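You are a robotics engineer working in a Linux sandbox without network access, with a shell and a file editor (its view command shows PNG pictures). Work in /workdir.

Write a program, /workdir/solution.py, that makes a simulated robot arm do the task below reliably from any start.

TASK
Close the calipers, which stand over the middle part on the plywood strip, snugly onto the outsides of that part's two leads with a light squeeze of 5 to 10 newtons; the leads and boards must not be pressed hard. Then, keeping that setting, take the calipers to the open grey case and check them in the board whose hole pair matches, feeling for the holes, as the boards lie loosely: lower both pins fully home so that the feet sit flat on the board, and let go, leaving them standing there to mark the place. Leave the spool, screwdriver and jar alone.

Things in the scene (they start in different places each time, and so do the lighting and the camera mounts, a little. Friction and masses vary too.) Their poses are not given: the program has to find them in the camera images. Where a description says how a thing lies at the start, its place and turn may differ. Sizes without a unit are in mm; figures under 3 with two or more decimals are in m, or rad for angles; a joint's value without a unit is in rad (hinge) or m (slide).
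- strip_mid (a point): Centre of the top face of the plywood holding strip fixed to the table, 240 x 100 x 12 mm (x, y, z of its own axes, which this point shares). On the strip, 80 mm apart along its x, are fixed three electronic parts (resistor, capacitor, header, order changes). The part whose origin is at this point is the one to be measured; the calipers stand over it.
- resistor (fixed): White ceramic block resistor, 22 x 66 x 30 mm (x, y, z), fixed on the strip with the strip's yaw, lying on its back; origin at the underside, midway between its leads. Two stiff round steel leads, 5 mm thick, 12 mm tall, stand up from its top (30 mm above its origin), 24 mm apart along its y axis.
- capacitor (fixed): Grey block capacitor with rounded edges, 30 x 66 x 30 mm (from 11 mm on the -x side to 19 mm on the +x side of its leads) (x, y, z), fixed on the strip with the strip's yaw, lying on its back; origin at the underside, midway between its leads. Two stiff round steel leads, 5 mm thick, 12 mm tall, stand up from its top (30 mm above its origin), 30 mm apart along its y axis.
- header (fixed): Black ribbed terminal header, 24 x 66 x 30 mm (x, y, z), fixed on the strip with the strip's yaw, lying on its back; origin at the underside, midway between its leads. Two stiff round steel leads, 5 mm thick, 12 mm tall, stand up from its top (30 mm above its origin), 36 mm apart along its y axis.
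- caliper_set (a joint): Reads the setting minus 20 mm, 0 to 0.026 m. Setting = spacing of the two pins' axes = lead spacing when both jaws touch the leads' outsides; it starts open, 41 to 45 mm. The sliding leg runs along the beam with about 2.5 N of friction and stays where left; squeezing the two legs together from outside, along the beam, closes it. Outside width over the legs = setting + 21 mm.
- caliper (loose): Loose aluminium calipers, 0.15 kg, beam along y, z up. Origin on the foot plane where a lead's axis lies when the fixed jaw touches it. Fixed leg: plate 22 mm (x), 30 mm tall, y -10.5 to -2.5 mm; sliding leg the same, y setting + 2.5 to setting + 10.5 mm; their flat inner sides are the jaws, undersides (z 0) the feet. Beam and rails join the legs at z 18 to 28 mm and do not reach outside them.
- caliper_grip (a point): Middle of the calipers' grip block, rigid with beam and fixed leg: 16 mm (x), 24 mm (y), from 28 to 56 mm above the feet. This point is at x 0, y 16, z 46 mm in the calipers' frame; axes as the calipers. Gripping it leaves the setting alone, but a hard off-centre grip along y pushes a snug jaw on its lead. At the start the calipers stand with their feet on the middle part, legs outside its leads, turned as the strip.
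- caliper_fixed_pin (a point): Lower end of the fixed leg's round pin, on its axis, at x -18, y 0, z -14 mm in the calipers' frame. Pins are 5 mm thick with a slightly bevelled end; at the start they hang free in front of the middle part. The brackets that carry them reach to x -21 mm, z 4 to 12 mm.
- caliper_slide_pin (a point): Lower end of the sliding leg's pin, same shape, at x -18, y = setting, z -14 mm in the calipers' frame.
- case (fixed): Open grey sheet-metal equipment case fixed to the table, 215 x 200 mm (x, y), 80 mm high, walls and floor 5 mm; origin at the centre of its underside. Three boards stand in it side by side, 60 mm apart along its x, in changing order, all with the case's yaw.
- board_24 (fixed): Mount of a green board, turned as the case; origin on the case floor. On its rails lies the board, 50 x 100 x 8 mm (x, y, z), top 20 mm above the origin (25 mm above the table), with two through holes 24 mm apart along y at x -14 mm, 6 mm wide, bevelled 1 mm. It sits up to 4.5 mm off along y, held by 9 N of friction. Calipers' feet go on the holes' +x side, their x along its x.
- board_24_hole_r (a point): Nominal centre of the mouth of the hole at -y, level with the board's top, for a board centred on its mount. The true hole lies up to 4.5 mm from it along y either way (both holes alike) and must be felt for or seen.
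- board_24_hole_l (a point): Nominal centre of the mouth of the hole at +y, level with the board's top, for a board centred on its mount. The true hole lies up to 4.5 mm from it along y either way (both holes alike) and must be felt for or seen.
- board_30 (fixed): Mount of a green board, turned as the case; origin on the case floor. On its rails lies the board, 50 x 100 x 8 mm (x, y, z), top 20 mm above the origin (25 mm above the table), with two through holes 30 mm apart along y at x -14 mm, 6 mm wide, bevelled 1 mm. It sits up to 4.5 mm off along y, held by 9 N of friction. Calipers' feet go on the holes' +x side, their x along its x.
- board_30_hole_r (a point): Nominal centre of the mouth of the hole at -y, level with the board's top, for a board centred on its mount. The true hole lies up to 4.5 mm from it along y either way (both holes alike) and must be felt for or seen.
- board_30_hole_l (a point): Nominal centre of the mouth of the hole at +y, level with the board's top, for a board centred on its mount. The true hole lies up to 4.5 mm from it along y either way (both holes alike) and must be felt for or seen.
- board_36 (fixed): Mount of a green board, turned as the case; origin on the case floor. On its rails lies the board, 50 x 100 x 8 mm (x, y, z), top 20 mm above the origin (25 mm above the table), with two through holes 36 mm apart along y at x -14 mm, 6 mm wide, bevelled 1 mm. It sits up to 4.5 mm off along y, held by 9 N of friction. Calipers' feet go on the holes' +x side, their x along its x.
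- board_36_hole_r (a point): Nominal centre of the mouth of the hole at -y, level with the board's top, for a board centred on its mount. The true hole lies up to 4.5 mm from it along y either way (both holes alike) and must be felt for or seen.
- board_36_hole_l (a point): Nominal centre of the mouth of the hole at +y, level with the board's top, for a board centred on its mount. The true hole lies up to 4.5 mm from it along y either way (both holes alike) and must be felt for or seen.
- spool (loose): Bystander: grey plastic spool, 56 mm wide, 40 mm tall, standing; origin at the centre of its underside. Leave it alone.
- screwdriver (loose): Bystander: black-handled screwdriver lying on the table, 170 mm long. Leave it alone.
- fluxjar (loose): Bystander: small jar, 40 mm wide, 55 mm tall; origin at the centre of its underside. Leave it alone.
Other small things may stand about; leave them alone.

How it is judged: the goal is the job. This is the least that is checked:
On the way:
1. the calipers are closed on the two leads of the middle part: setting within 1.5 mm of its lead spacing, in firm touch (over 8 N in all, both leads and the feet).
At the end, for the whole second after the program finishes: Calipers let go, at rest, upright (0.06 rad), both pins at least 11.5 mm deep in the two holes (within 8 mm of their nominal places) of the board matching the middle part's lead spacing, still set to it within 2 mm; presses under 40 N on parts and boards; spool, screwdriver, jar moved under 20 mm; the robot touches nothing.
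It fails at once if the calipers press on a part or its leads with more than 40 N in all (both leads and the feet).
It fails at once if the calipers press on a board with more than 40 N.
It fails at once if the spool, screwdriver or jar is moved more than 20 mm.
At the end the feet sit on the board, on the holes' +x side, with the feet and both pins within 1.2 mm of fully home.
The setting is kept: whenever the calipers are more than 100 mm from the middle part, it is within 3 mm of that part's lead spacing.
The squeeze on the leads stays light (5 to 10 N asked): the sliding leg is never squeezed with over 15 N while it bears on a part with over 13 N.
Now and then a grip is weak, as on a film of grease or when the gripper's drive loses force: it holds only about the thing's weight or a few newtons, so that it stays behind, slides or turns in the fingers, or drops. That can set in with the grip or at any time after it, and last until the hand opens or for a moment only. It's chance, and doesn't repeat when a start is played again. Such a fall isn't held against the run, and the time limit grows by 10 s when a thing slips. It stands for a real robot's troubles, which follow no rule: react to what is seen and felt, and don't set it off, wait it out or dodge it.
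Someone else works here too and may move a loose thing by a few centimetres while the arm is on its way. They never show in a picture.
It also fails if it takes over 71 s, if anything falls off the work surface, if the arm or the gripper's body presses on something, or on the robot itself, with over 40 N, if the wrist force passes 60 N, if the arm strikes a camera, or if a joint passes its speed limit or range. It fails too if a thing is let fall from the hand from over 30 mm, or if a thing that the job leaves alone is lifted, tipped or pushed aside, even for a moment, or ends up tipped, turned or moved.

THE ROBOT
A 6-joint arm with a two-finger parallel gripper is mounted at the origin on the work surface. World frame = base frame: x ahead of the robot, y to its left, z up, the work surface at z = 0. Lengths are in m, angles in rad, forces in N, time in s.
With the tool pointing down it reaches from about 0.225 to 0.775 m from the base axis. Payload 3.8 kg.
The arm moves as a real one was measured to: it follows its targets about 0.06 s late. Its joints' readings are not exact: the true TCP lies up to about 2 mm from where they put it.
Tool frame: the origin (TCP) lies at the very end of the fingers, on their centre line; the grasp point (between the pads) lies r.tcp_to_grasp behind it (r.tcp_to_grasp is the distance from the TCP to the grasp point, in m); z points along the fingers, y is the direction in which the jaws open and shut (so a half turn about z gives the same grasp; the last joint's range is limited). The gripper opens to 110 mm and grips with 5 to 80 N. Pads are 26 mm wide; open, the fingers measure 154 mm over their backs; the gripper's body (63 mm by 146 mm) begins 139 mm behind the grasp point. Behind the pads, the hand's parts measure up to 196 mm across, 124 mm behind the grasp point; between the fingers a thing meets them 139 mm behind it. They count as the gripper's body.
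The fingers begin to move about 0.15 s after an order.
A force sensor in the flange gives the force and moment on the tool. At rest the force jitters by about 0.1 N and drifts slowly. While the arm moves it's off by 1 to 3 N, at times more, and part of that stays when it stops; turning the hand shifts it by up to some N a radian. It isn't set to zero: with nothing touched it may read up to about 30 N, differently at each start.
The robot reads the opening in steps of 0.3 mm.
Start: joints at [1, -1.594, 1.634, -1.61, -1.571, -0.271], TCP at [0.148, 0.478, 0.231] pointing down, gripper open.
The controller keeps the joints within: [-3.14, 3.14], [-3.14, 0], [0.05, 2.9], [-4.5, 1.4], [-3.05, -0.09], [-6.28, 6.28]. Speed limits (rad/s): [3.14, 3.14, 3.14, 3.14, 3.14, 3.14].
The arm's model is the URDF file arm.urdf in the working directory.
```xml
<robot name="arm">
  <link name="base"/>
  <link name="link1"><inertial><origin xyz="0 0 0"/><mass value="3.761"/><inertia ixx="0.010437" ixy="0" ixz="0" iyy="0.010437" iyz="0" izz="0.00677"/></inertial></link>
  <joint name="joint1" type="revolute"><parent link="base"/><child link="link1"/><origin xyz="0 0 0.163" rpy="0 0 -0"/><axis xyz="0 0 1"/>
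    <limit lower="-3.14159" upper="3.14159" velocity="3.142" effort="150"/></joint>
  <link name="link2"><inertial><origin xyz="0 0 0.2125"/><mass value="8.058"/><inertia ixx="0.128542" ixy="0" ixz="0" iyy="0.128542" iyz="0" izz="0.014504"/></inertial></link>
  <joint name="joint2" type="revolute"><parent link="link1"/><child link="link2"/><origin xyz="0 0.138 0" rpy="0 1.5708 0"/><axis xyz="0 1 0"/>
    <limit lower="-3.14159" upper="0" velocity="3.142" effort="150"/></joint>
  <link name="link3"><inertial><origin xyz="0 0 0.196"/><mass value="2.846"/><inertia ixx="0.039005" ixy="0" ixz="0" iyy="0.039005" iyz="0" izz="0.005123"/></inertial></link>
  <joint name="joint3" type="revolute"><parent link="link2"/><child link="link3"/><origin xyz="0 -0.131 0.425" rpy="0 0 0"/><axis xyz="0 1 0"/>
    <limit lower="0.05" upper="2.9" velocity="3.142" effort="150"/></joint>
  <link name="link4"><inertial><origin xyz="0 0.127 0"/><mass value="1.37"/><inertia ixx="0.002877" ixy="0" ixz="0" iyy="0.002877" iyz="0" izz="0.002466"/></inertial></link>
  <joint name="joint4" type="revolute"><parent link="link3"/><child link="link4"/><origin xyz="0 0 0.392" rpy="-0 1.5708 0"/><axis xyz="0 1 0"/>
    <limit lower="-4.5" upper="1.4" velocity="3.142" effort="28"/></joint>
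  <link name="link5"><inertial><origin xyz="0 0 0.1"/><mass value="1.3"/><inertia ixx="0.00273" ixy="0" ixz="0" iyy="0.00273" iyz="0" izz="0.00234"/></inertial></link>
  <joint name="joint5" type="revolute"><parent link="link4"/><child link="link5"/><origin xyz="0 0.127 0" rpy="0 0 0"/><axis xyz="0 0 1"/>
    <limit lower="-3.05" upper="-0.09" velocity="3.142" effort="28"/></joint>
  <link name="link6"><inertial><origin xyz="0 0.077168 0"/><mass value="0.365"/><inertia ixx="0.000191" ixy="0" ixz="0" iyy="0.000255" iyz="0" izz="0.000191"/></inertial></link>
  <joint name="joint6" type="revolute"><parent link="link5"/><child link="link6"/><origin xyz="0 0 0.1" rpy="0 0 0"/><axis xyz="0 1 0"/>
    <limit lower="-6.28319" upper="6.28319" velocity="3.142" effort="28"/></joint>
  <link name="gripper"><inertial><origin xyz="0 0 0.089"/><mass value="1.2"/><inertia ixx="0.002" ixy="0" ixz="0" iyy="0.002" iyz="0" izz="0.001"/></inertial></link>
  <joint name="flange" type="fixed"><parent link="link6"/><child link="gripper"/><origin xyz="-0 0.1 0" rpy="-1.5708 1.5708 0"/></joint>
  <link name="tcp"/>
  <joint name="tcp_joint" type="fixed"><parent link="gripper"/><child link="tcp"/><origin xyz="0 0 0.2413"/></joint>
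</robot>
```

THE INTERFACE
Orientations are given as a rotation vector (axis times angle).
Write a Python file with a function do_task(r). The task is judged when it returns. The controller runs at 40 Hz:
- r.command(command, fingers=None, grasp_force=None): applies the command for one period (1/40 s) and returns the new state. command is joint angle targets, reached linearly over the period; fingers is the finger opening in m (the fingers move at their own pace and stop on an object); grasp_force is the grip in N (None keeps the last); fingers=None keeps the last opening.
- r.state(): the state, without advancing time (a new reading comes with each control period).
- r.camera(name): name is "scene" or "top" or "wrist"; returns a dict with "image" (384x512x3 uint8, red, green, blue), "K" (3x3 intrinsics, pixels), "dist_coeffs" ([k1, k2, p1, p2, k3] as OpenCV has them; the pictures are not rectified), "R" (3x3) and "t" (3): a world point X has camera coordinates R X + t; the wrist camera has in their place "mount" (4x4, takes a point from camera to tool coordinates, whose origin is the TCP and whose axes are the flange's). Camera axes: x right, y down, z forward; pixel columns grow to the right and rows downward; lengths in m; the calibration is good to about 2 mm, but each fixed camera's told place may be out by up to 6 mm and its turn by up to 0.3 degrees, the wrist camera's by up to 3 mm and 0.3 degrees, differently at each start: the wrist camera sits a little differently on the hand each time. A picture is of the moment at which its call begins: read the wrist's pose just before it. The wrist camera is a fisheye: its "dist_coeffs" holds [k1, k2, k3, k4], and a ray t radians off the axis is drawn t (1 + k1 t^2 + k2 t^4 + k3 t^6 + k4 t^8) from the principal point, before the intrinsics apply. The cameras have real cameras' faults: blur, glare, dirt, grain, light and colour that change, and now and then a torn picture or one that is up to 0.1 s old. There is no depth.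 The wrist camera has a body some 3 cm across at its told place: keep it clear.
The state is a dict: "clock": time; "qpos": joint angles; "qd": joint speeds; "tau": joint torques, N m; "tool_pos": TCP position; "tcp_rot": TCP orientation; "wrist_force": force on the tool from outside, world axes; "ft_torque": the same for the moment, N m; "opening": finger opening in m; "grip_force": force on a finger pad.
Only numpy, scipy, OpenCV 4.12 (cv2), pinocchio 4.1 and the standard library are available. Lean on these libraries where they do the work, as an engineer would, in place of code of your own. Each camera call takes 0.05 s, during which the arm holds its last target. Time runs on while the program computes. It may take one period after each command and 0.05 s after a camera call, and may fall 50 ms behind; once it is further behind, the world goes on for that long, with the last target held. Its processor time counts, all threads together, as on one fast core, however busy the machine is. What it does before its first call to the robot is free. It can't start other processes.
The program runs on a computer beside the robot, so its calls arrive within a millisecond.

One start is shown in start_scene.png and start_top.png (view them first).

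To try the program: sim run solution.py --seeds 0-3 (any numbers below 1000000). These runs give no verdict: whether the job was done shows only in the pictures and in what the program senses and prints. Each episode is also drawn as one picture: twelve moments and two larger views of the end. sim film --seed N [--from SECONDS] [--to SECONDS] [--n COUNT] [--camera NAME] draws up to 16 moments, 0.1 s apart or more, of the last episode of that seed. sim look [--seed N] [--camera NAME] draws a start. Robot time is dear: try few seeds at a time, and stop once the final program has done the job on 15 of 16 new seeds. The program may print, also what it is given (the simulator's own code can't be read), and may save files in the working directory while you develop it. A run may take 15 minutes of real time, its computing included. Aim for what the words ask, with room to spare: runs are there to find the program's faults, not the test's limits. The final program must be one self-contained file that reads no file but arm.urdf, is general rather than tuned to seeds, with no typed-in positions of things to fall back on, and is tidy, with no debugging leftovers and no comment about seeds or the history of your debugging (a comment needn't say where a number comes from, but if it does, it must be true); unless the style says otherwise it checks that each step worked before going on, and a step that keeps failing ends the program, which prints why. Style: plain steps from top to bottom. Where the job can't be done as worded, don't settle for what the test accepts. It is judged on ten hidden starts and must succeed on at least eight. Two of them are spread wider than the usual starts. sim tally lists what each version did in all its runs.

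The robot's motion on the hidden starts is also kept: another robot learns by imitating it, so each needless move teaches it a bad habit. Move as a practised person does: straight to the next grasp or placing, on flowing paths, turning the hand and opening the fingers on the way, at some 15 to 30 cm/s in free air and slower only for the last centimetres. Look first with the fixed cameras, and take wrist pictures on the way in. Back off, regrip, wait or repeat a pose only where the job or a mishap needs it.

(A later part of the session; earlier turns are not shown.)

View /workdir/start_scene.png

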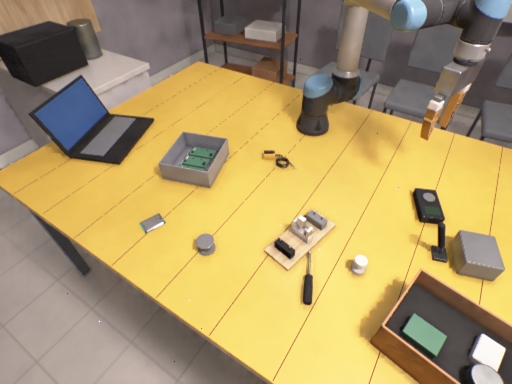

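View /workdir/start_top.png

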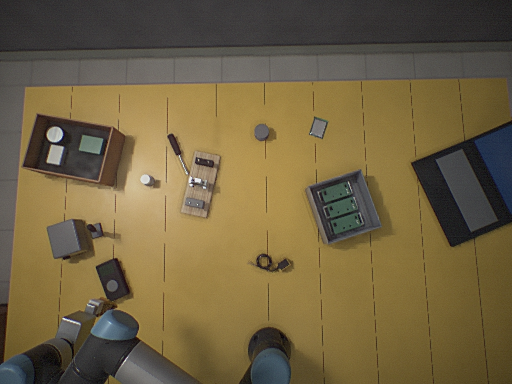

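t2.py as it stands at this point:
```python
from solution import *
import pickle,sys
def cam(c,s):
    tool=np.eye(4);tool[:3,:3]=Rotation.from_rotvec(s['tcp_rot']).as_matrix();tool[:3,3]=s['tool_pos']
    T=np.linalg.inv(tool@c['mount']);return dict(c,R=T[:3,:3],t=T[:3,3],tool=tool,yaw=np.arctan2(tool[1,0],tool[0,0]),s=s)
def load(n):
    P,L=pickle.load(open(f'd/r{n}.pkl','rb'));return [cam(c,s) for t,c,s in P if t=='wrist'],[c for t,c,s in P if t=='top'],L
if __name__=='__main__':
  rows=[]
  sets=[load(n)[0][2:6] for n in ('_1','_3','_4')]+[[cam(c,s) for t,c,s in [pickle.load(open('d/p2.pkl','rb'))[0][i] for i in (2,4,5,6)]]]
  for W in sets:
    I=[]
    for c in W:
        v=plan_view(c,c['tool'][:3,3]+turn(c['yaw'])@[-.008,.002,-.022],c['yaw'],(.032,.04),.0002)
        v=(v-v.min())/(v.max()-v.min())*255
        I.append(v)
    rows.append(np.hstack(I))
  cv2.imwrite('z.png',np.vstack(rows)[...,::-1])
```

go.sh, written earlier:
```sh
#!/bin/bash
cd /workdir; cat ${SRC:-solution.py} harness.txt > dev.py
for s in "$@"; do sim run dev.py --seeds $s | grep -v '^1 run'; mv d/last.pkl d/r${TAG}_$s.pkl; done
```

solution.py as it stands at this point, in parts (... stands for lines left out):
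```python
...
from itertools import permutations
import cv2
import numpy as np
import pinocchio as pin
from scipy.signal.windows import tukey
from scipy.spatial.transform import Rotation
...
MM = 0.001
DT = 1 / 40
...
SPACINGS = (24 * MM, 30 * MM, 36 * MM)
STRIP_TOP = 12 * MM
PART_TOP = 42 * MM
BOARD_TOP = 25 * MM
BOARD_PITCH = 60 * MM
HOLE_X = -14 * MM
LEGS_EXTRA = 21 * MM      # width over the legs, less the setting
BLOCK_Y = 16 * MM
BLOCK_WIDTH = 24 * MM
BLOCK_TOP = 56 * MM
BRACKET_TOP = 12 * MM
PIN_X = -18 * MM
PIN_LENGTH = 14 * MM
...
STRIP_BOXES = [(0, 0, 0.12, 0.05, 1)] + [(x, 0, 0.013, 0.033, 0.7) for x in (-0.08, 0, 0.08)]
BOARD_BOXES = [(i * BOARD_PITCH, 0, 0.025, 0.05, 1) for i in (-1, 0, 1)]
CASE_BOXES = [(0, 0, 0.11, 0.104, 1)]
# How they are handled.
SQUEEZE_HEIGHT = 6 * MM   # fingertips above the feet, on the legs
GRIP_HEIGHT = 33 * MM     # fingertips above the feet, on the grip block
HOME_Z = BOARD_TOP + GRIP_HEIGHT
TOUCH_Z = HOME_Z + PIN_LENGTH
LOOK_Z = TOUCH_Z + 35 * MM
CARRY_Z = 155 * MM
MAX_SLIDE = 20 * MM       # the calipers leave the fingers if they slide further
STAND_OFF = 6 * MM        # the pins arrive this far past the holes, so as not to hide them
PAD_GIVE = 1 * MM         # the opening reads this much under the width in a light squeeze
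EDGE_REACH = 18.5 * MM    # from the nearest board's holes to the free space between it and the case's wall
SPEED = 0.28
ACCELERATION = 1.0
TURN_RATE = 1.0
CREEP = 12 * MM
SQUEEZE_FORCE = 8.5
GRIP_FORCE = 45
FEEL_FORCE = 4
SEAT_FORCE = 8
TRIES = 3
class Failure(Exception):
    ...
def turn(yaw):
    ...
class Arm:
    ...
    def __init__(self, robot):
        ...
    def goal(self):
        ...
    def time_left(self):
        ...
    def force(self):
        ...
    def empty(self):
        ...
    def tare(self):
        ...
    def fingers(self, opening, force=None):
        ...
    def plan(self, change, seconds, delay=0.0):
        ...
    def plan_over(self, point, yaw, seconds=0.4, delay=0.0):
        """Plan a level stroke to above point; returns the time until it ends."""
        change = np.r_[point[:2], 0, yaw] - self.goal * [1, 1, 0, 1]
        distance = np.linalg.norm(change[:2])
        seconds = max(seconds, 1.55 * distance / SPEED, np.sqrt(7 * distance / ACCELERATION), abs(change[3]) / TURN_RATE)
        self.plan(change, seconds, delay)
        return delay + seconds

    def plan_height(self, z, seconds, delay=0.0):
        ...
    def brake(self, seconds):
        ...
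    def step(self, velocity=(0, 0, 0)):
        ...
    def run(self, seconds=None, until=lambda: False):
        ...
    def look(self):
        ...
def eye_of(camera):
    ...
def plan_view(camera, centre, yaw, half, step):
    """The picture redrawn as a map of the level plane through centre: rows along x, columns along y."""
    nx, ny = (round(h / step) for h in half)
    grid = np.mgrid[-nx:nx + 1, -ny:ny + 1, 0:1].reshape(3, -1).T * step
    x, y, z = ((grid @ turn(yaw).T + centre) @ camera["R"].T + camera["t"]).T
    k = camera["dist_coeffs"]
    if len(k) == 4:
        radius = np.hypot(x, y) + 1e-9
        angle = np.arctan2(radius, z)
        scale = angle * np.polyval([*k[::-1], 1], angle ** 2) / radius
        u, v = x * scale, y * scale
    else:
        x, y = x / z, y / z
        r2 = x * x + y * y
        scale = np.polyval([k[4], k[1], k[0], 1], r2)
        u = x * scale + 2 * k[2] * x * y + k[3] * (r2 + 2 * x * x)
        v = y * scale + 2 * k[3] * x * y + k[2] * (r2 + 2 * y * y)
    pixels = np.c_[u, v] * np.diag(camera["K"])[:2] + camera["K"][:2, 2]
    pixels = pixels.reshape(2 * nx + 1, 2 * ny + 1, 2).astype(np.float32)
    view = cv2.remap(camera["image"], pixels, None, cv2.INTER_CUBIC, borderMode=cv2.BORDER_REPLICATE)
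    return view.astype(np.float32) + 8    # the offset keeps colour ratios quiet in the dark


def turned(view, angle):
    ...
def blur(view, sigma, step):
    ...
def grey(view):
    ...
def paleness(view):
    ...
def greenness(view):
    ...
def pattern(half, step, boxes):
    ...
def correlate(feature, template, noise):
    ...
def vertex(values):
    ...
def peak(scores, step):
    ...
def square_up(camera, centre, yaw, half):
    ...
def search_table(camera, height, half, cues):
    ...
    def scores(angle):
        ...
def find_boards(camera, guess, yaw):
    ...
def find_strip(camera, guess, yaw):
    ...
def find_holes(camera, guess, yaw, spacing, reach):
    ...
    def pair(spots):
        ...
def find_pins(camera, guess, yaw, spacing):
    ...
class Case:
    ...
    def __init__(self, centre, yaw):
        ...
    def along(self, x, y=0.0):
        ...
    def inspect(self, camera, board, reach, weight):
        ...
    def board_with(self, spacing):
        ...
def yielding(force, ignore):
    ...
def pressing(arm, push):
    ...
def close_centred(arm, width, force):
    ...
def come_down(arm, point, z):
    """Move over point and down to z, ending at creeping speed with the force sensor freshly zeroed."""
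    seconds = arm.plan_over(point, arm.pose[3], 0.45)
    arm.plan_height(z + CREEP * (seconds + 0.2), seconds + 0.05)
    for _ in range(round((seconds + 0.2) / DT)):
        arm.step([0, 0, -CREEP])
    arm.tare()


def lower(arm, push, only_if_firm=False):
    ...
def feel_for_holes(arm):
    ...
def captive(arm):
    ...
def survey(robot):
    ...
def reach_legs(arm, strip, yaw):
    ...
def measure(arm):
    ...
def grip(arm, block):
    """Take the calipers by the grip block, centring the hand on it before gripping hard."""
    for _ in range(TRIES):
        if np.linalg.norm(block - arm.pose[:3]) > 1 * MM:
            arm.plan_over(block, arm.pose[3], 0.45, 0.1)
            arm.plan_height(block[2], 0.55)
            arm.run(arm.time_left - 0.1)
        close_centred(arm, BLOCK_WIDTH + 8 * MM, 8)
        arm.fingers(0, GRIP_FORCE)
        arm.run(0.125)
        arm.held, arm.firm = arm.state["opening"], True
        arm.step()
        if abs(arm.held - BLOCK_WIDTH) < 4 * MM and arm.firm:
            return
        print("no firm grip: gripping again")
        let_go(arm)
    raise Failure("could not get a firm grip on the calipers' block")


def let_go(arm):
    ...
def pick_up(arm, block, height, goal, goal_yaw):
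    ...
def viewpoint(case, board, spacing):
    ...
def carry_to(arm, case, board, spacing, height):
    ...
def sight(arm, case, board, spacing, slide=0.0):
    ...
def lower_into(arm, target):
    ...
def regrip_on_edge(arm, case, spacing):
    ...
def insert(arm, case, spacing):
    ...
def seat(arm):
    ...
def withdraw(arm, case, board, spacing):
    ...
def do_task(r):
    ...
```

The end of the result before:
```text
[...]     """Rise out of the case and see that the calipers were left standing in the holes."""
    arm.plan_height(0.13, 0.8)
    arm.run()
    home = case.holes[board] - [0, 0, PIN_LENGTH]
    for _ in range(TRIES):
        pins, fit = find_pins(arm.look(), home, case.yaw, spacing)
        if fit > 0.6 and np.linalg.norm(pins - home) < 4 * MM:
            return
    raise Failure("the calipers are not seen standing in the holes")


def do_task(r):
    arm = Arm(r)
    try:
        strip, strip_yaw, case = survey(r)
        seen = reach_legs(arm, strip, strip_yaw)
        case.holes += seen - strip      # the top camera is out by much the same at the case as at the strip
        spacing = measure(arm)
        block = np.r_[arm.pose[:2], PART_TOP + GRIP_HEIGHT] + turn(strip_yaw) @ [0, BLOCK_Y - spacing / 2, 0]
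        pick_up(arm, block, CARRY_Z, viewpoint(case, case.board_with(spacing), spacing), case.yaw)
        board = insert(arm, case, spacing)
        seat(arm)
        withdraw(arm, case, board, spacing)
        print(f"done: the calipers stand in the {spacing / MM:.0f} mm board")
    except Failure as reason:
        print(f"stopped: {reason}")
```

```bash
cd /workdir; cp solution.py v3.py; python3 - <<'E'
for f in ('solution.py','dbg.py'):
    s=open(f).read()
    def rep(a,b):
        global s
        assert a in s,a
        s=s.replace(a,b)
    a=s.index("    grid = np.mgrid[-nx:nx + 1, -ny:ny + 1, 0:1]");b=s.index("    return view.astype(np.float32) + 8")
    s=s[:a]+'''    axes = camera["R"] @ turn(yaw) * step
    corner = camera["R"] @ centre + camera["t"] - axes @ [nx, ny, 0]
    to_map = np.linalg.inv(np.column_stack([axes[:, 1], axes[:, 0], corner]))
    lens = cv2.fisheye if len(camera["dist_coeffs"]) == 4 else cv2
    maps = lens.initUndistortRectifyMap(camera["K"], camera["dist_coeffs"], to_map, np.eye(3),
                                        (2 * ny + 1, 2 * nx + 1), cv2.CV_32FC1)
    view = cv2.remap(camera["image"], *maps, cv2.INTER_CUBIC, borderMode=cv2.BORDER_REPLICATE)
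'''+s[b:]
    rep('''    for _ in range(round((seconds + 0.2) / DT)):
        arm.step([0, 0, -CREEP])
''','''    was_firm = arm.firm
    for _ in range(round((seconds + 0.2) / DT)):
        arm.step([0, 0, -CREEP])
        if was_firm and not arm.firm:       # the pins may now hang lower than planned
            arm.brake(0.1)
            break
''')
    rep('''        seconds = max(seconds, 1.55 * distance / SPEED, np.sqrt(7 * distance / ACCELERATION), abs(change[3]) / TURN_RATE)
''','''        seconds = max(seconds, 1.55 * distance / SPEED, np.sqrt(7 * distance / ACCELERATION),
                      abs(change[3]) / TURN_RATE)
''')
    a=s.index("HOME_Z = ");b=s.index("MAX_SLIDE = ")
    s=s[:a]+'''HOME_Z = BOARD_TOP + GRIP_HEIGHT    # TCP height with the feet on the board
TOUCH_Z = HOME_Z + PIN_LENGTH       # ... with the pins' tips on the board
LOOK_Z = TOUCH_Z + 35 * MM          # ... for sighting pins and holes
CARRY_Z = 155 * MM                  # ... with the pins well above the case's walls
'''+s[b:]
    a=s.index("SPEED = 0.28");b=s.index("TRIES = 3")
    s=s[:a]+'''SPEED = 0.28              # m/s, peak in free air
ACCELERATION = 1.0        # m/s^2, peak
TURN_RATE = 1.0           # rad/s, mean
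CREEP = 12 * MM           # per second, where contact is expected
SQUEEZE_FORCE = 8.5       # N, on the legs
GRIP_FORCE = 45           # N, on the grip block
FEEL_FORCE = 4            # N, pins on the board
SEAT_FORCE = 8            # N, feet on the board
'''+s[b:]
    open(f,'w').write(s)
E
python3 - <<'E'
from t2 import *
import v3,solution
W,T,L=load('_101')
for c,p,h in ((W[1],W[1]['tool'][:3,3]*[1,1,0],(.1,.08)),(T[0],np.array([.5,0,.02]),(.66,.66))):
    print(np.abs(v3.plan_view(c,p,.3,h,.002)-solution.plan_view(c,p,.3,h,.002)).mean())
E
sim run solution.py --seeds 200-207
```

```text
0.0
0.0
seed 200: ran (13.79 s, 0.12 s of it while the program computed)
  peaks (forces smoothed over 0.04 s; joint_speed as a share of its limit): {'wrist_N': 7.87, 'joint_speed': 0.5}
  printed:
    done: the calipers stand in the 24 mm board
seed 201: ran (14.66 s, 0.06 s of it while the program computed)
  peaks (forces smoothed over 0.04 s; joint_speed as a share of its limit): {'wrist_N': 7.77, 'joint_speed': 0.48}
  printed:
    done: the calipers stand in the 30 mm board
seed 202: ran (14.37 s, 0.07 s of it while the program computed)
  peaks (forces smoothed over 0.04 s; joint_speed as a share of its limit): {'wrist_N': 9.12, 'joint_speed': 0.5}
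  printed:
    done: the calipers stand in the 24 mm board
seed 203: ran (16.0 s, 0.1 s of it while the program computed)
  peaks (forces smoothed over 0.04 s; joint_speed as a share of its limit): {'wrist_N': 11.06, 'joint_speed': 0.5}
  printed:
    done: the calipers stand in the 36 mm board
seed 204: ran (13.97 s, 0.07 s of it while the program computed)
  peaks (forces smoothed over 0.04 s; joint_speed as a share of its limit): {'wrist_N': 8.2, 'joint_speed': 0.55}
  printed:
    done: the calipers stand in the 36 mm board
seed 205: ran (15.25 s, 0.07 s of it while the program computed)
  peaks (forces smoothed over 0.04 s; joint_speed as a share of its limit): {'wrist_N': 9.19, 'joint_speed': 0.43}
  printed:
    done: the calipers stand in the 36 mm board
seed 206: ran (16.6 s, 0.07 s of it while the program computed)
  peaks (forces smoothed over 0.04 s; joint_speed as a share of its limit): {'wrist_N': 7.9, 'joint_speed': 0.59}
  printed:
    no firm grip: gripping again
    no firm grip: gripping again
    done: the calipers stand in the 30 mm board
seed 207: ran (14.61 s, 0.06 s of it while the program computed)
  peaks (forces smoothed over 0.04 s; joint_speed as a share of its limit): {'wrist_N': 7.86, 'joint_speed': 0.53}
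  printed:
    done: the calipers stand in the 36 mm board
seed 200 drawn, picture: /workdir/pics/film_59_200.png
seed 201 drawn, picture: /workdir/pics/film_59_201.png
seed 202 drawn, picture: /workdir/pics/film_59_202.png
seed 203 drawn, picture: /workdir/pics/film_59_203.png
seed 204 drawn, picture: /workdir/pics/film_59_204.png
seed 205 drawn, picture: /workdir/pics/film_59_205.png
seed 206 drawn, picture: /workdir/pics/film_59_206.png
seed 207 drawn, picture: /workdir/pics/film_59_207.png
8 run
```

```bash
cd /workdir; cat > ends.py <<'E'
import cv2,sys,numpy as np,glob
I=[]
for f in sys.argv[1:]:
    a=cv2.resize(cv2.imread(f)[855:945,252:342],None,fx=5,fy=5,interpolation=cv2.INTER_CUBIC)
    I.append(cv2.putText((255*(a/255.)**.7).astype(np.uint8),f.split('_')[-1][:-4],(4,20),0,.7,(0,0,255),2))
cv2.imwrite('z.png',np.vstack([np.hstack(I[i:i+4]) for i in range(0,len(I),4)]))
E
python3 ends.py pics/film_59_20?.png; SRC=dbg.py ./go.sh 206
```

View /workdir/z.png

```text
seed 206: ran (14.73 s, 0.06 s of it while the program computed)
  peaks (forces smoothed over 0.04 s; joint_speed as a share of its limit): {'wrist_N': 9.58, 'joint_speed': 0.59}
  printed:
    DBG top [0.4827 0.3166 0.012 ] [ 0.4204 -0.2851  0.025 ] [-6.8168 -4.02  ] [0.9292 0.8693] [0.0517 0.4654 0.3294]
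    DBG strip [0.4853 2.6957 0.    ] 0.046518903225660324
    DBG width 0.030024 8.499132078140974 [0.1026 0.0197 0.3321]
    DBG grip 0.021608 44.99873691529501 [-0.      0.0721 -0.    ]
    DBG aim [-1.3266  1.0217  0.    ] 1.63 [-1.6927 -2.7382  0.    ] [0.    1.549 0.   ] 0.021608
    DBG aim [-1.3896  0.9621  0.    ] 1.72 [-1.4518 -2.5308  0.    ] [0.     2.7113 0.    ] 0.021608
    DBG first rest [ -0.0137   0.0779 -14.6304] -0.63040510109727 [-1.2899  1.3667 10.9287] True
    DBG seat -0.7607564900487113 [-0.7313  0.7728  8.3836] True
    DBG end [-0.1472 -0.3717  0.    ] 1.081209421157837
    done: the calipers stand in the 30 mm board
seed 206 drawn, picture: /workdir/pics/film_60_206.png
```

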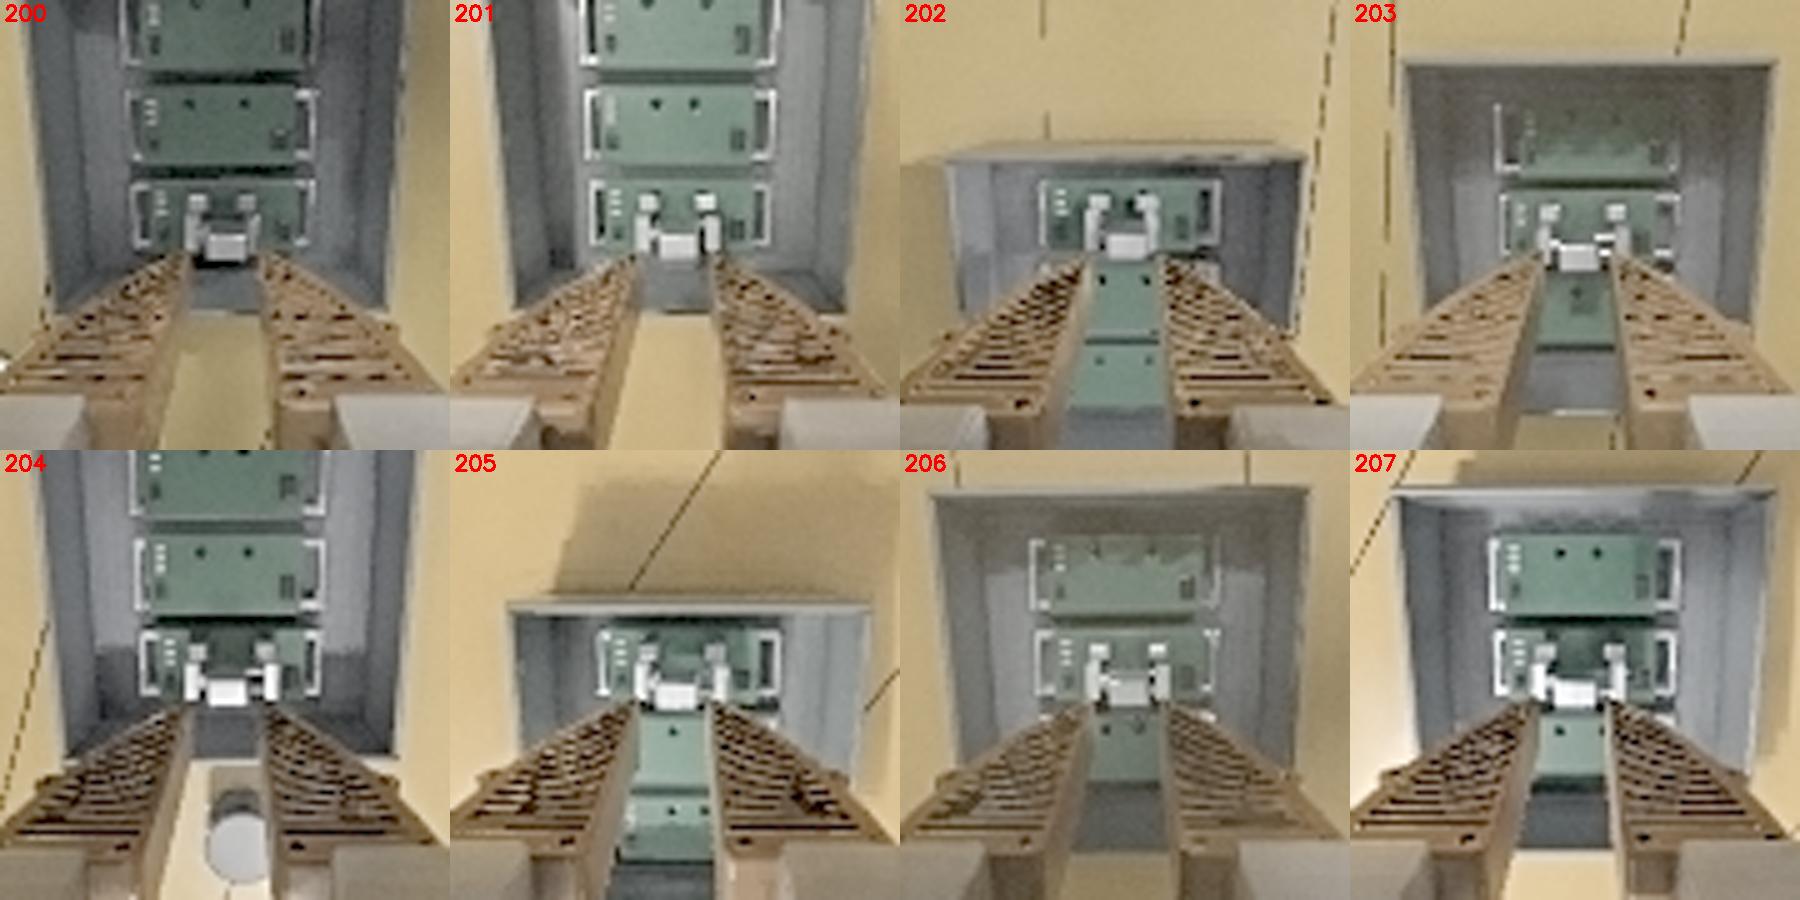

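```bash
cd /workdir; sim run solution.py --seeds 208-215 | grep -v drawn; python3 ends.py pics/film_61_2*.png; sim tally; grep -n -i -e DBG -e seed solution.py; python3 -m pyflakes solution.py 2>&1 | head -3
```

View /workdir/z.png

```text
seed 208: ran (14.94 s, 0.09 s of it while the program computed)
  peaks (forces smoothed over 0.04 s; joint_speed as a share of its limit): {'wrist_N': 9.08, 'joint_speed': 0.61}
  printed:
    done: the calipers stand in the 30 mm board
seed 209: ran (13.99 s, 0.09 s of it while the program computed)
  peaks (forces smoothed over 0.04 s; joint_speed as a share of its limit): {'wrist_N': 7.74, 'joint_speed': 0.49}
  printed:
    done: the calipers stand in the 30 mm board
seed 210: ran (15.73 s, 0.11 s of it while the program computed)
  peaks (forces smoothed over 0.04 s; joint_speed as a share of its limit): {'wrist_N': 6.87, 'joint_speed': 0.55}
  printed:
    no firm grip: gripping again
    no firm grip: gripping again
    done: the calipers stand in the 30 mm board
seed 211: ran (14.25 s, 0.07 s of it while the program computed)
  peaks (forces smoothed over 0.04 s; joint_speed as a share of its limit): {'wrist_N': 8.59, 'joint_speed': 0.51}
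  printed:
    done: the calipers stand in the 36 mm board
seed 212: ran (14.55 s)
  peaks (forces smoothed over 0.04 s; joint_speed as a share of its limit): {'wrist_N': 8.22, 'joint_speed': 0.5}
  printed:
    done: the calipers stand in the 24 mm board
seed 213: ran (15.86 s, 0.06 s of it while the program computed)
  peaks (forces smoothed over 0.04 s; joint_speed as a share of its limit): {'wrist_N': 7.96, 'joint_speed': 0.52}
  printed:
    no firm grip: gripping again
    done: the calipers stand in the 36 mm board
seed 214: ran (14.74 s, 0.07 s of it while the program computed)
  peaks (forces smoothed over 0.04 s; joint_speed as a share of its limit): {'wrist_N': 7.52, 'joint_speed': 0.54}
  printed:
    no firm grip: gripping again
    done: the calipers stand in the 36 mm board
seed 215: ran (14.45 s)
  peaks (forces smoothed over 0.04 s; joint_speed as a share of its limit): {'wrist_N': 9.75, 'joint_speed': 0.51}
  printed:
    done: the calipers stand in the 30 mm board
8 run
versions 1-13: 36 runs
version 14, dev.py: 1 runs, on seeds 18; peak wrist force 9 N, highest fall 0 mm, largest shift of a thing to be left alone 0 mm
version 15, dev.py: 1 runs, on seeds 19; peak wrist force 9 N, highest fall 0 mm, largest shift of a thing to be left alone 0 mm
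version 16, dev.py: 1 runs, on seeds 14; peak wrist force 8 N, highest fall 0 mm, largest shift of a thing to be left alone 0 mm
version 17, dev.py: 1 runs, on seeds 16; peak wrist force 9 N, highest fall 0 mm, largest shift of a thing to be left alone 0 mm
version 18, dev.py: 1 runs, on seeds 20; peak wrist force 4 N, highest fall 0 mm, largest shift of a thing to be left alone 0 mm
version 19, dev.py: 1 runs, on seeds 17; peak wrist force 8 N, highest fall 0 mm, largest shift of a thing to be left alone 0 mm
version 20, dev.py: 1 runs, on seeds 21; peak wrist force 7 N, highest fall 0 mm, largest shift of a thing to be left alone 0 mm
version 21, dev.py: 1 runs, on seeds 20; peak wrist force 8 N, highest fall 0 mm, largest shift of a thing to be left alone 0 mm
version 22, dev.py: 1 runs, on seeds 22; peak wrist force 8 N, highest fall 0 mm, largest shift of a thing to be left alone 0 mm
version 23, dev.py: 6 runs, on seeds 100-105; peak wrist force 10 N, highest fall 0 mm, largest shift of a thing to be left alone 0 mm
version 24, solution.py as it stands: 16 runs, on seeds 200-215; peak wrist force 11 N, highest fall 0 mm, largest shift of a thing to be left alone 0 mm
version 25, dev.py: 1 runs, on seeds 206; peak wrist force 10 N, highest fall 0 mm, largest shift of a thing to be left alone 0 mm
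[ WARN:0@0.007] global loadsave.cpp:275 findDecoder imread_('pics/film_61_2*.png'): can't open/read file: check file path/integrity
Traceback (most recent call last):
  File "/workdir/ends.py", line 4, in <module>
    a=cv2.resize(cv2.imread(f)[855:945,252:342],None,fx=5,fy=5,interpolation=cv2.INTER_CUBIC)
                 ~~~~~~~~~~~~~^^^^^^^^^^^^^^^^^
TypeError: 'NoneType' object is not subscriptable
```

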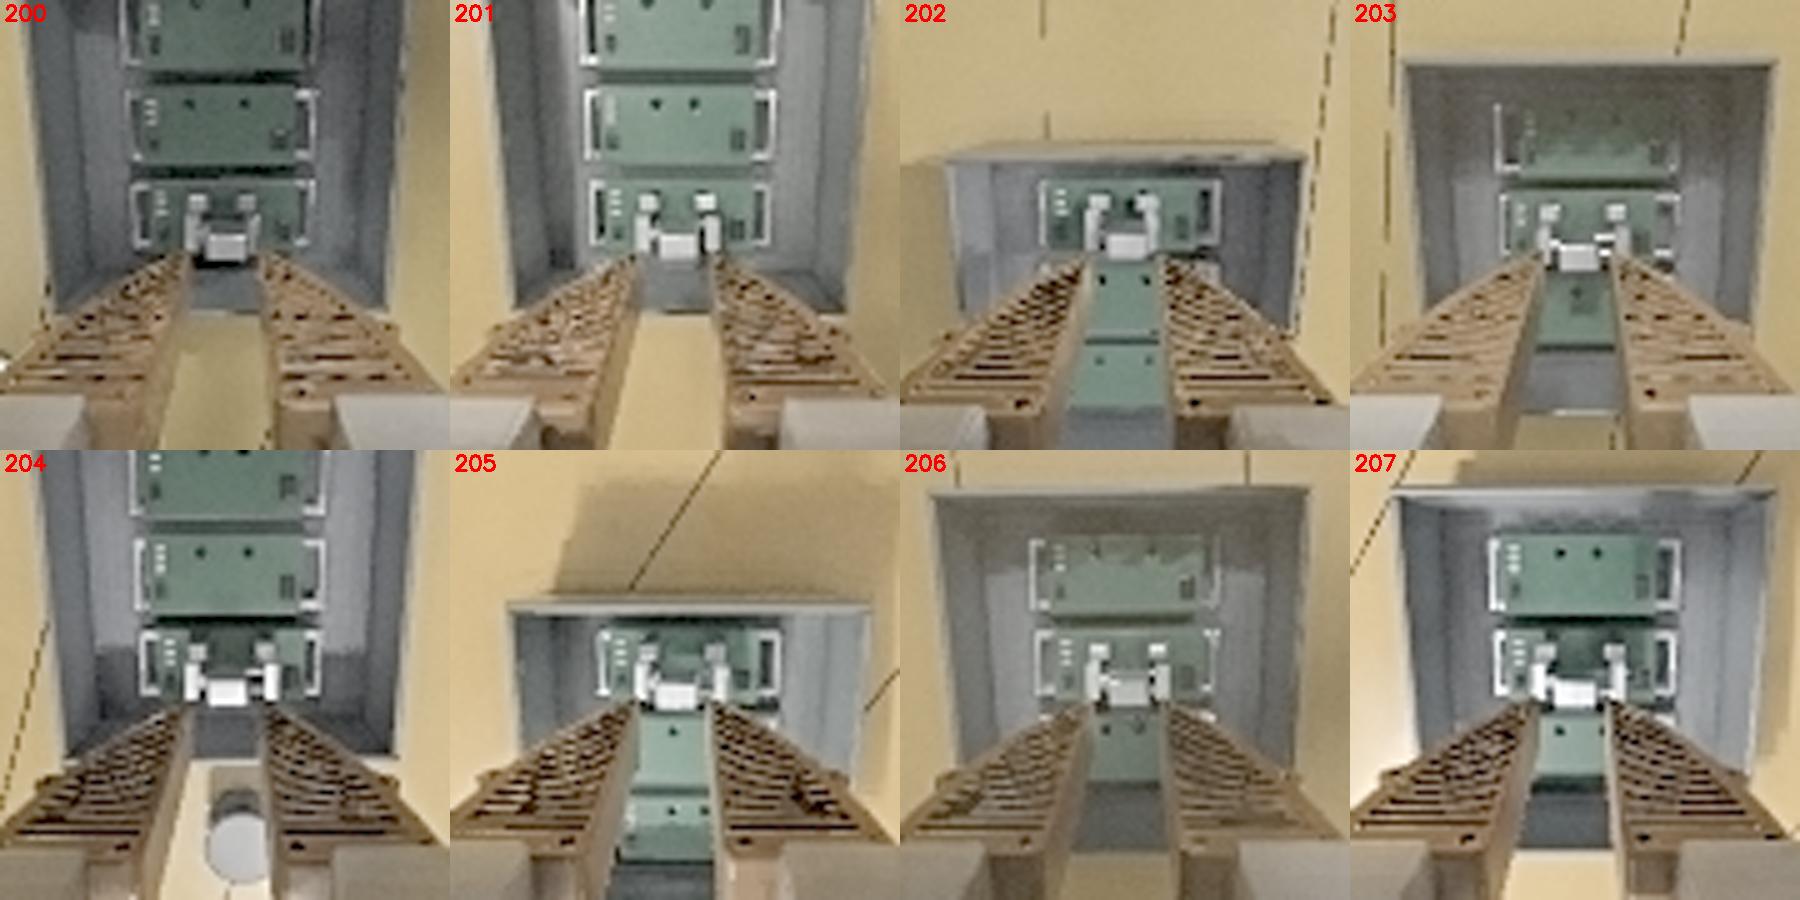

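```bash
cd /workdir; python3 ends.py $(for s in 208 209 210 211 212 213 214 215; do ls pics/film_*_$s.png; done)
```

View /workdir/z.png

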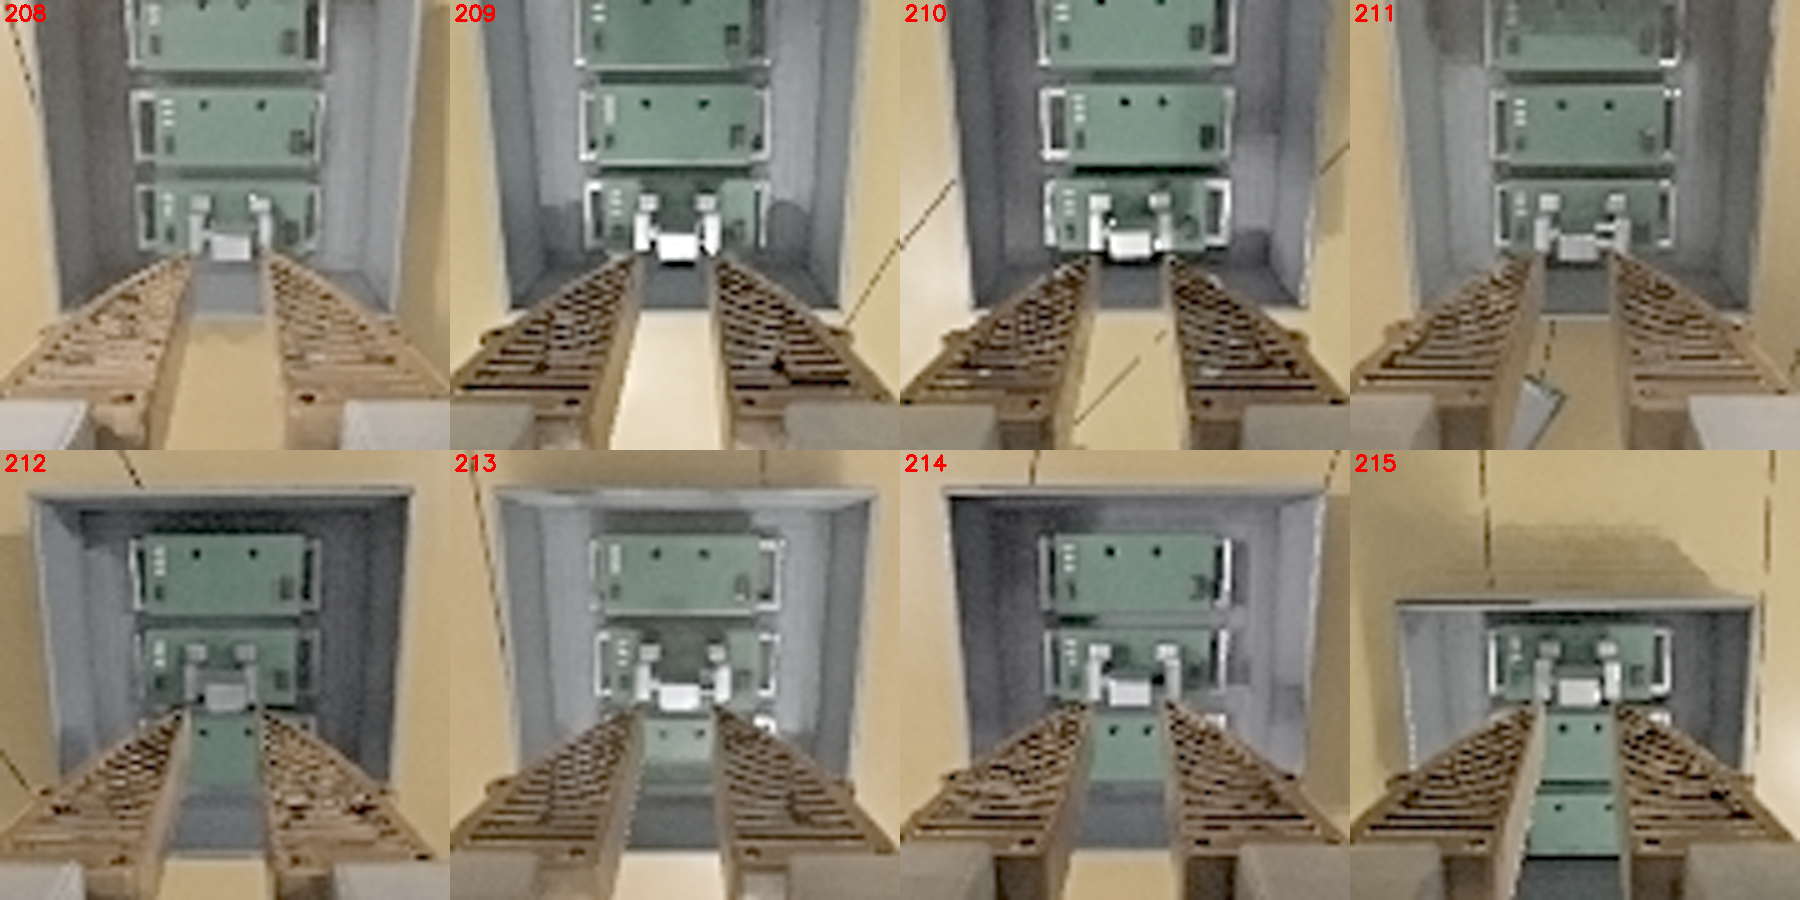

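```bash
cd /workdir; python3 - <<'E'
s=open('solution.py').read()
def rep(a,b):
    global s
    assert a in s,a
    s=s.replace(a,b)
rep("TRIES = 3\n","TRIES = 3\nGRIP_TRIES = 6\n")
rep('''before gripping hard."""
    for _ in range(TRIES):''','''before gripping hard."""
    for _ in range(GRIP_TRIES):''')
rep('''        print("no firm grip: gripping again")''','''        print(f"no firm grip ({arm.state['grip_force']:.0f} N at {arm.held / MM:.1f} mm): gripping again")''')
open('solution.py','w').write(s)
E
sim run solution.py --seeds 300-307 | grep -v -e drawn -e printed
```

```text
seed 300: ran (14.7 s, 0.07 s of it while the program computed)
  peaks (forces smoothed over 0.04 s; joint_speed as a share of its limit): {'wrist_N': 7.71, 'joint_speed': 0.5}
    done: the calipers stand in the 24 mm board
seed 301: ran (14.47 s, 0.07 s of it while the program computed)
  peaks (forces smoothed over 0.04 s; joint_speed as a share of its limit): {'wrist_N': 9.17, 'joint_speed': 0.52}
    done: the calipers stand in the 30 mm board
seed 302: ran (14.42 s, 0.07 s of it while the program computed)
  peaks (forces smoothed over 0.04 s; joint_speed as a share of its limit): {'wrist_N': 7.44, 'joint_speed': 0.63}
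    done: the calipers stand in the 30 mm board
seed 303: ran (14.44 s, 0.07 s of it while the program computed)
  peaks (forces smoothed over 0.04 s; joint_speed as a share of its limit): {'wrist_N': 10.84, 'joint_speed': 0.48}
    done: the calipers stand in the 30 mm board
seed 304: ran (14.93 s, 0.11 s of it while the program computed)
  peaks (forces smoothed over 0.04 s; joint_speed as a share of its limit): {'wrist_N': 7.99, 'joint_speed': 0.65}
    done: the calipers stand in the 36 mm board
seed 305: ran (14.97 s, 0.07 s of it while the program computed)
  peaks (forces smoothed over 0.04 s; joint_speed as a share of its limit): {'wrist_N': 9.49, 'joint_speed': 0.48}
    done: the calipers stand in the 30 mm board
seed 306: ran (14.15 s, 0.1 s of it while the program computed)
  peaks (forces smoothed over 0.04 s; joint_speed as a share of its limit): {'wrist_N': 9.54, 'joint_speed': 0.55}
    done: the calipers stand in the 36 mm board
seed 307: ran (18.12 s, 0.07 s of it while the program computed)
  peaks (forces smoothed over 0.04 s; joint_speed as a share of its limit): {'wrist_N': 8.81, 'joint_speed': 0.59}
    done: the calipers stand in the 36 mm board
8 run
```

```bash
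cd /workdir; sim run solution.py --seeds 308-315 | grep -v -e drawn -e printed; python3 ends.py $(for s in $(seq 300 315); do ls pics/film_*_$s.png; done); sim tally | tail -3
```

View /workdir/z.png

```text
seed 308: ran (15.34 s, 0.07 s of it while the program computed)
  peaks (forces smoothed over 0.04 s; joint_speed as a share of its limit): {'wrist_N': 10.61, 'joint_speed': 0.48}
    done: the calipers stand in the 30 mm board
seed 309: ran (14.84 s, 0.07 s of it while the program computed)
  peaks (forces smoothed over 0.04 s; joint_speed as a share of its limit): {'wrist_N': 10.79, 'joint_speed': 0.55}
    done: the calipers stand in the 30 mm board
seed 310: ran (14.47 s, 0.07 s of it while the program computed)
  peaks (forces smoothed over 0.04 s; joint_speed as a share of its limit): {'wrist_N': 8.0, 'joint_speed': 0.59}
    no firm grip (11 N at 22.5 mm): gripping again
    done: the calipers stand in the 36 mm board
seed 311: ran (14.4 s, 0.07 s of it while the program computed)
  peaks (forces smoothed over 0.04 s; joint_speed as a share of its limit): {'wrist_N': 9.72, 'joint_speed': 0.56}
    done: the calipers stand in the 30 mm board
seed 312: ran (14.77 s, 0.07 s of it while the program computed)
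  peaks (forces smoothed over 0.04 s; joint_speed as a share of its limit): {'wrist_N': 9.37, 'joint_speed': 0.44}
    done: the calipers stand in the 30 mm board
seed 313: ran (14.99 s, 0.07 s of it while the program computed)
  peaks (forces smoothed over 0.04 s; joint_speed as a share of its limit): {'wrist_N': 4.43, 'joint_speed': 0.48}
    done: the calipers stand in the 30 mm board
seed 314: ran (14.07 s, 0.07 s of it while the program computed)
  peaks (forces smoothed over 0.04 s; joint_speed as a share of its limit): {'wrist_N': 7.71, 'joint_speed': 0.59}
    done: the calipers stand in the 24 mm board
seed 315: ran (15.92 s, 0.07 s of it while the program computed)
  peaks (forces smoothed over 0.04 s; joint_speed as a share of its limit): {'wrist_N': 7.7, 'joint_speed': 0.57}
    no firm grip (13 N at 22.2 mm): gripping again
    done: the calipers stand in the 24 mm board
8 run
version 24, solution.py: 16 runs, on seeds 200-215; peak wrist force 11 N, highest fall 0 mm, largest shift of a thing to be left alone 0 mm
version 25, dev.py: 1 runs, on seeds 206; peak wrist force 10 N, highest fall 0 mm, largest shift of a thing to be left alone 0 mm
version 26, solution.py as it stands: 16 runs, on seeds 300-315; peak wrist force 11 N, highest fall 0 mm, largest shift of a thing to be left alone 0 mm
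```

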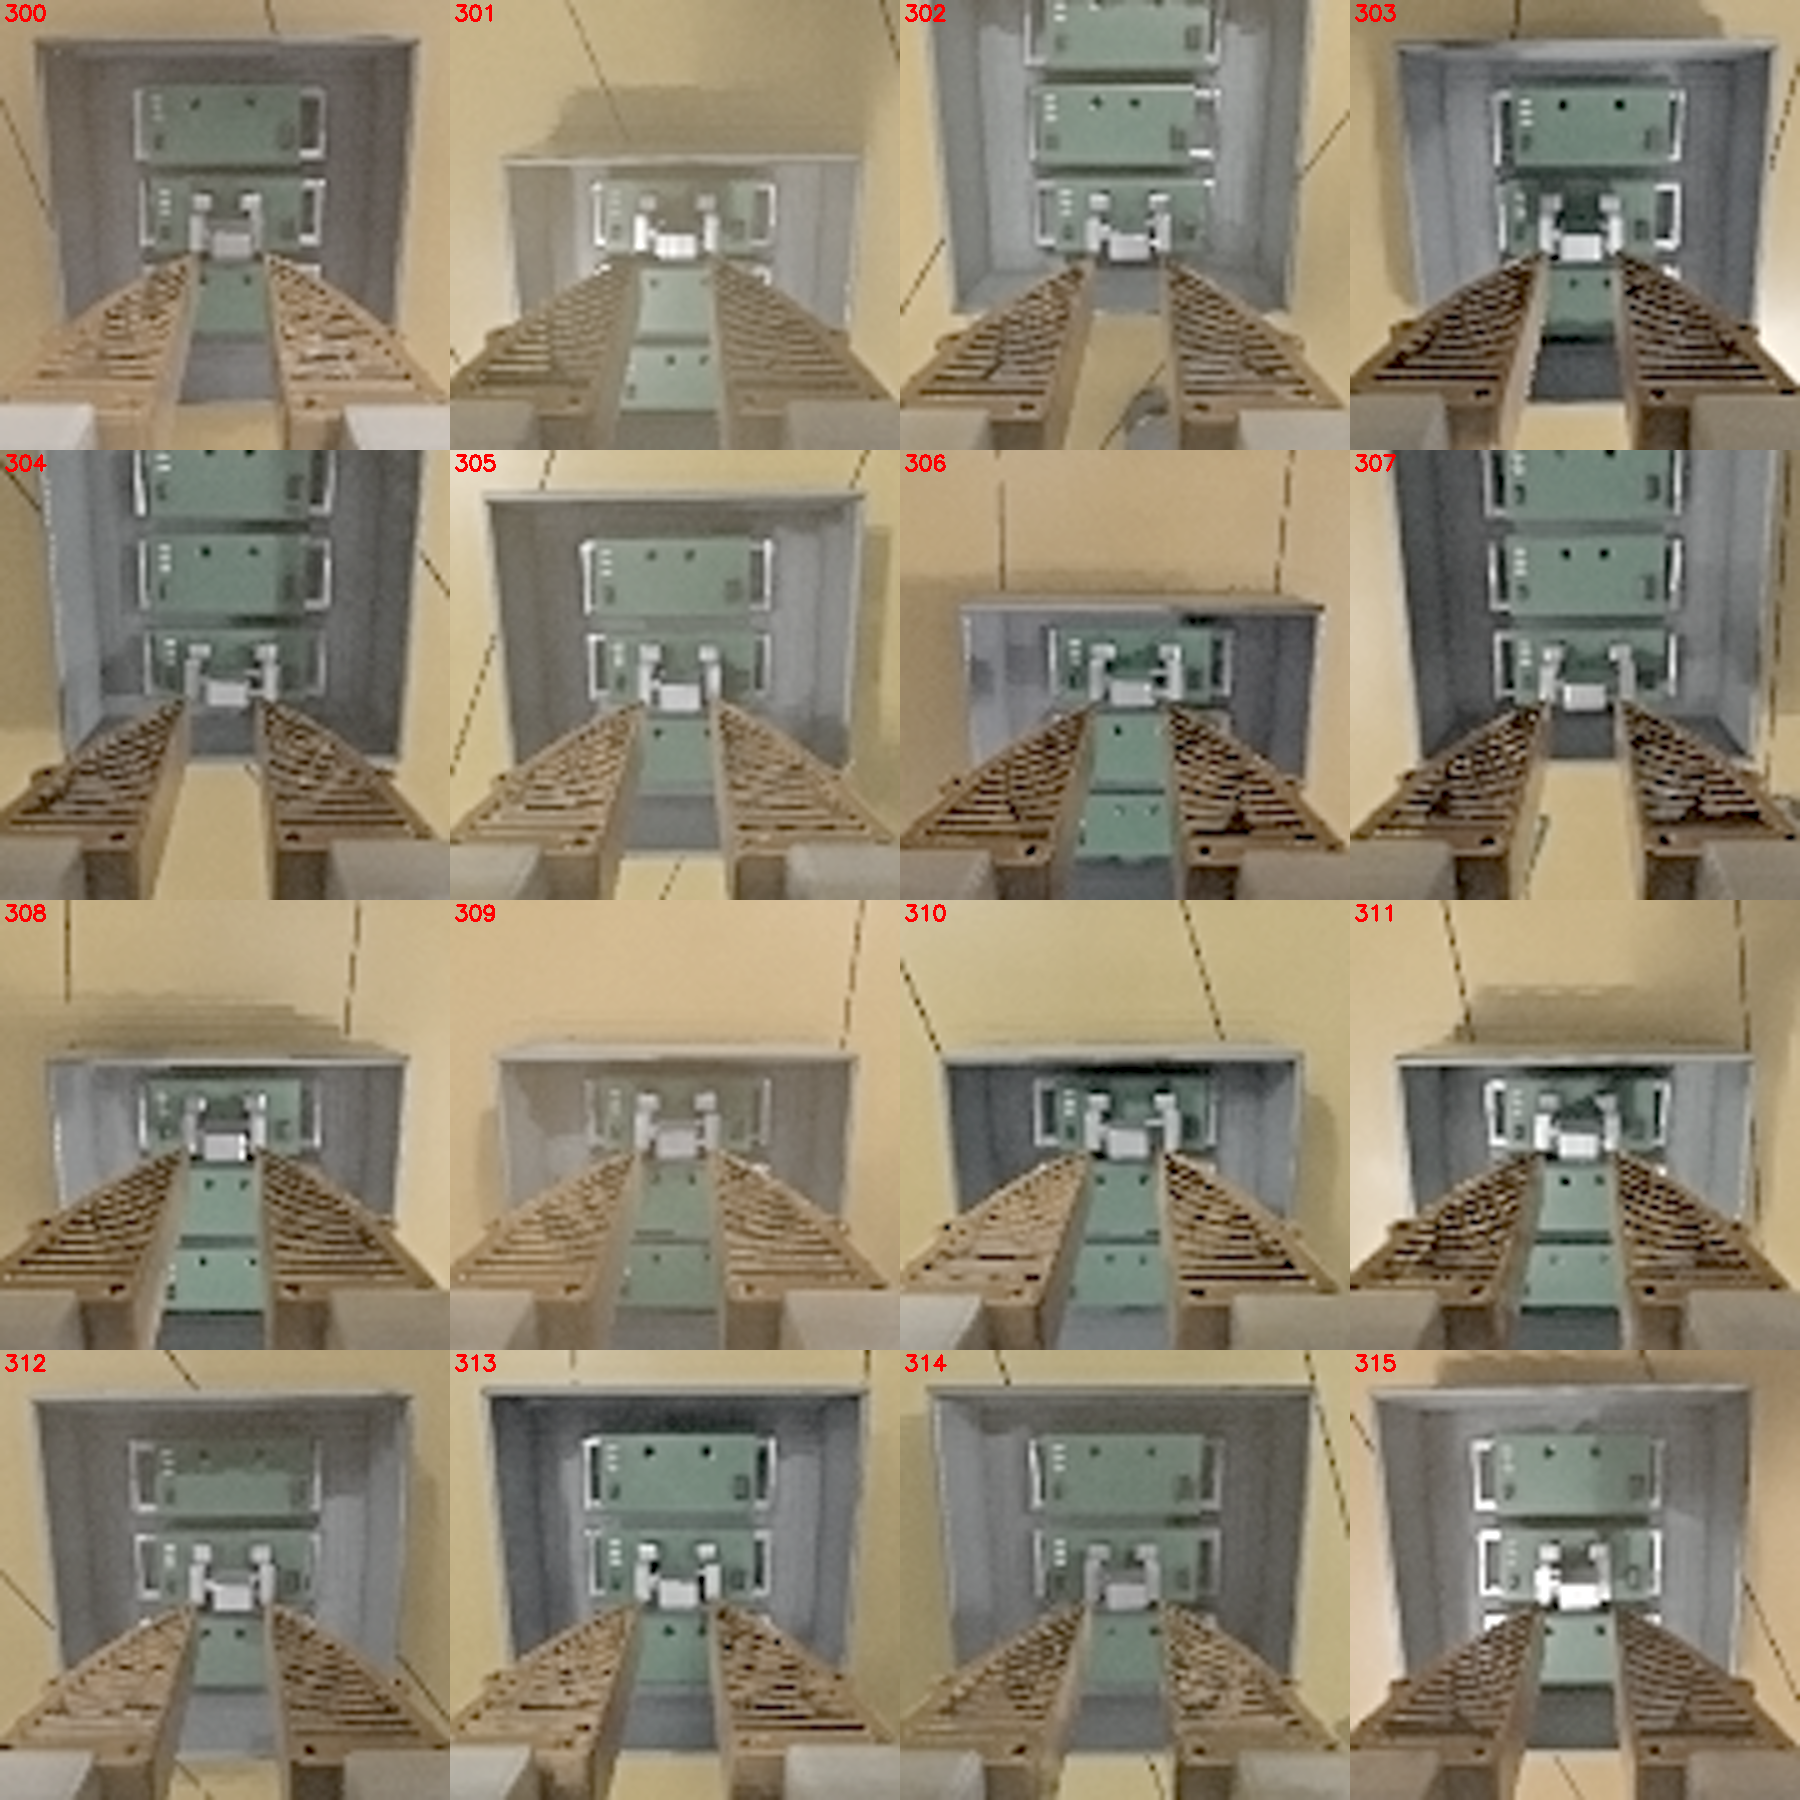

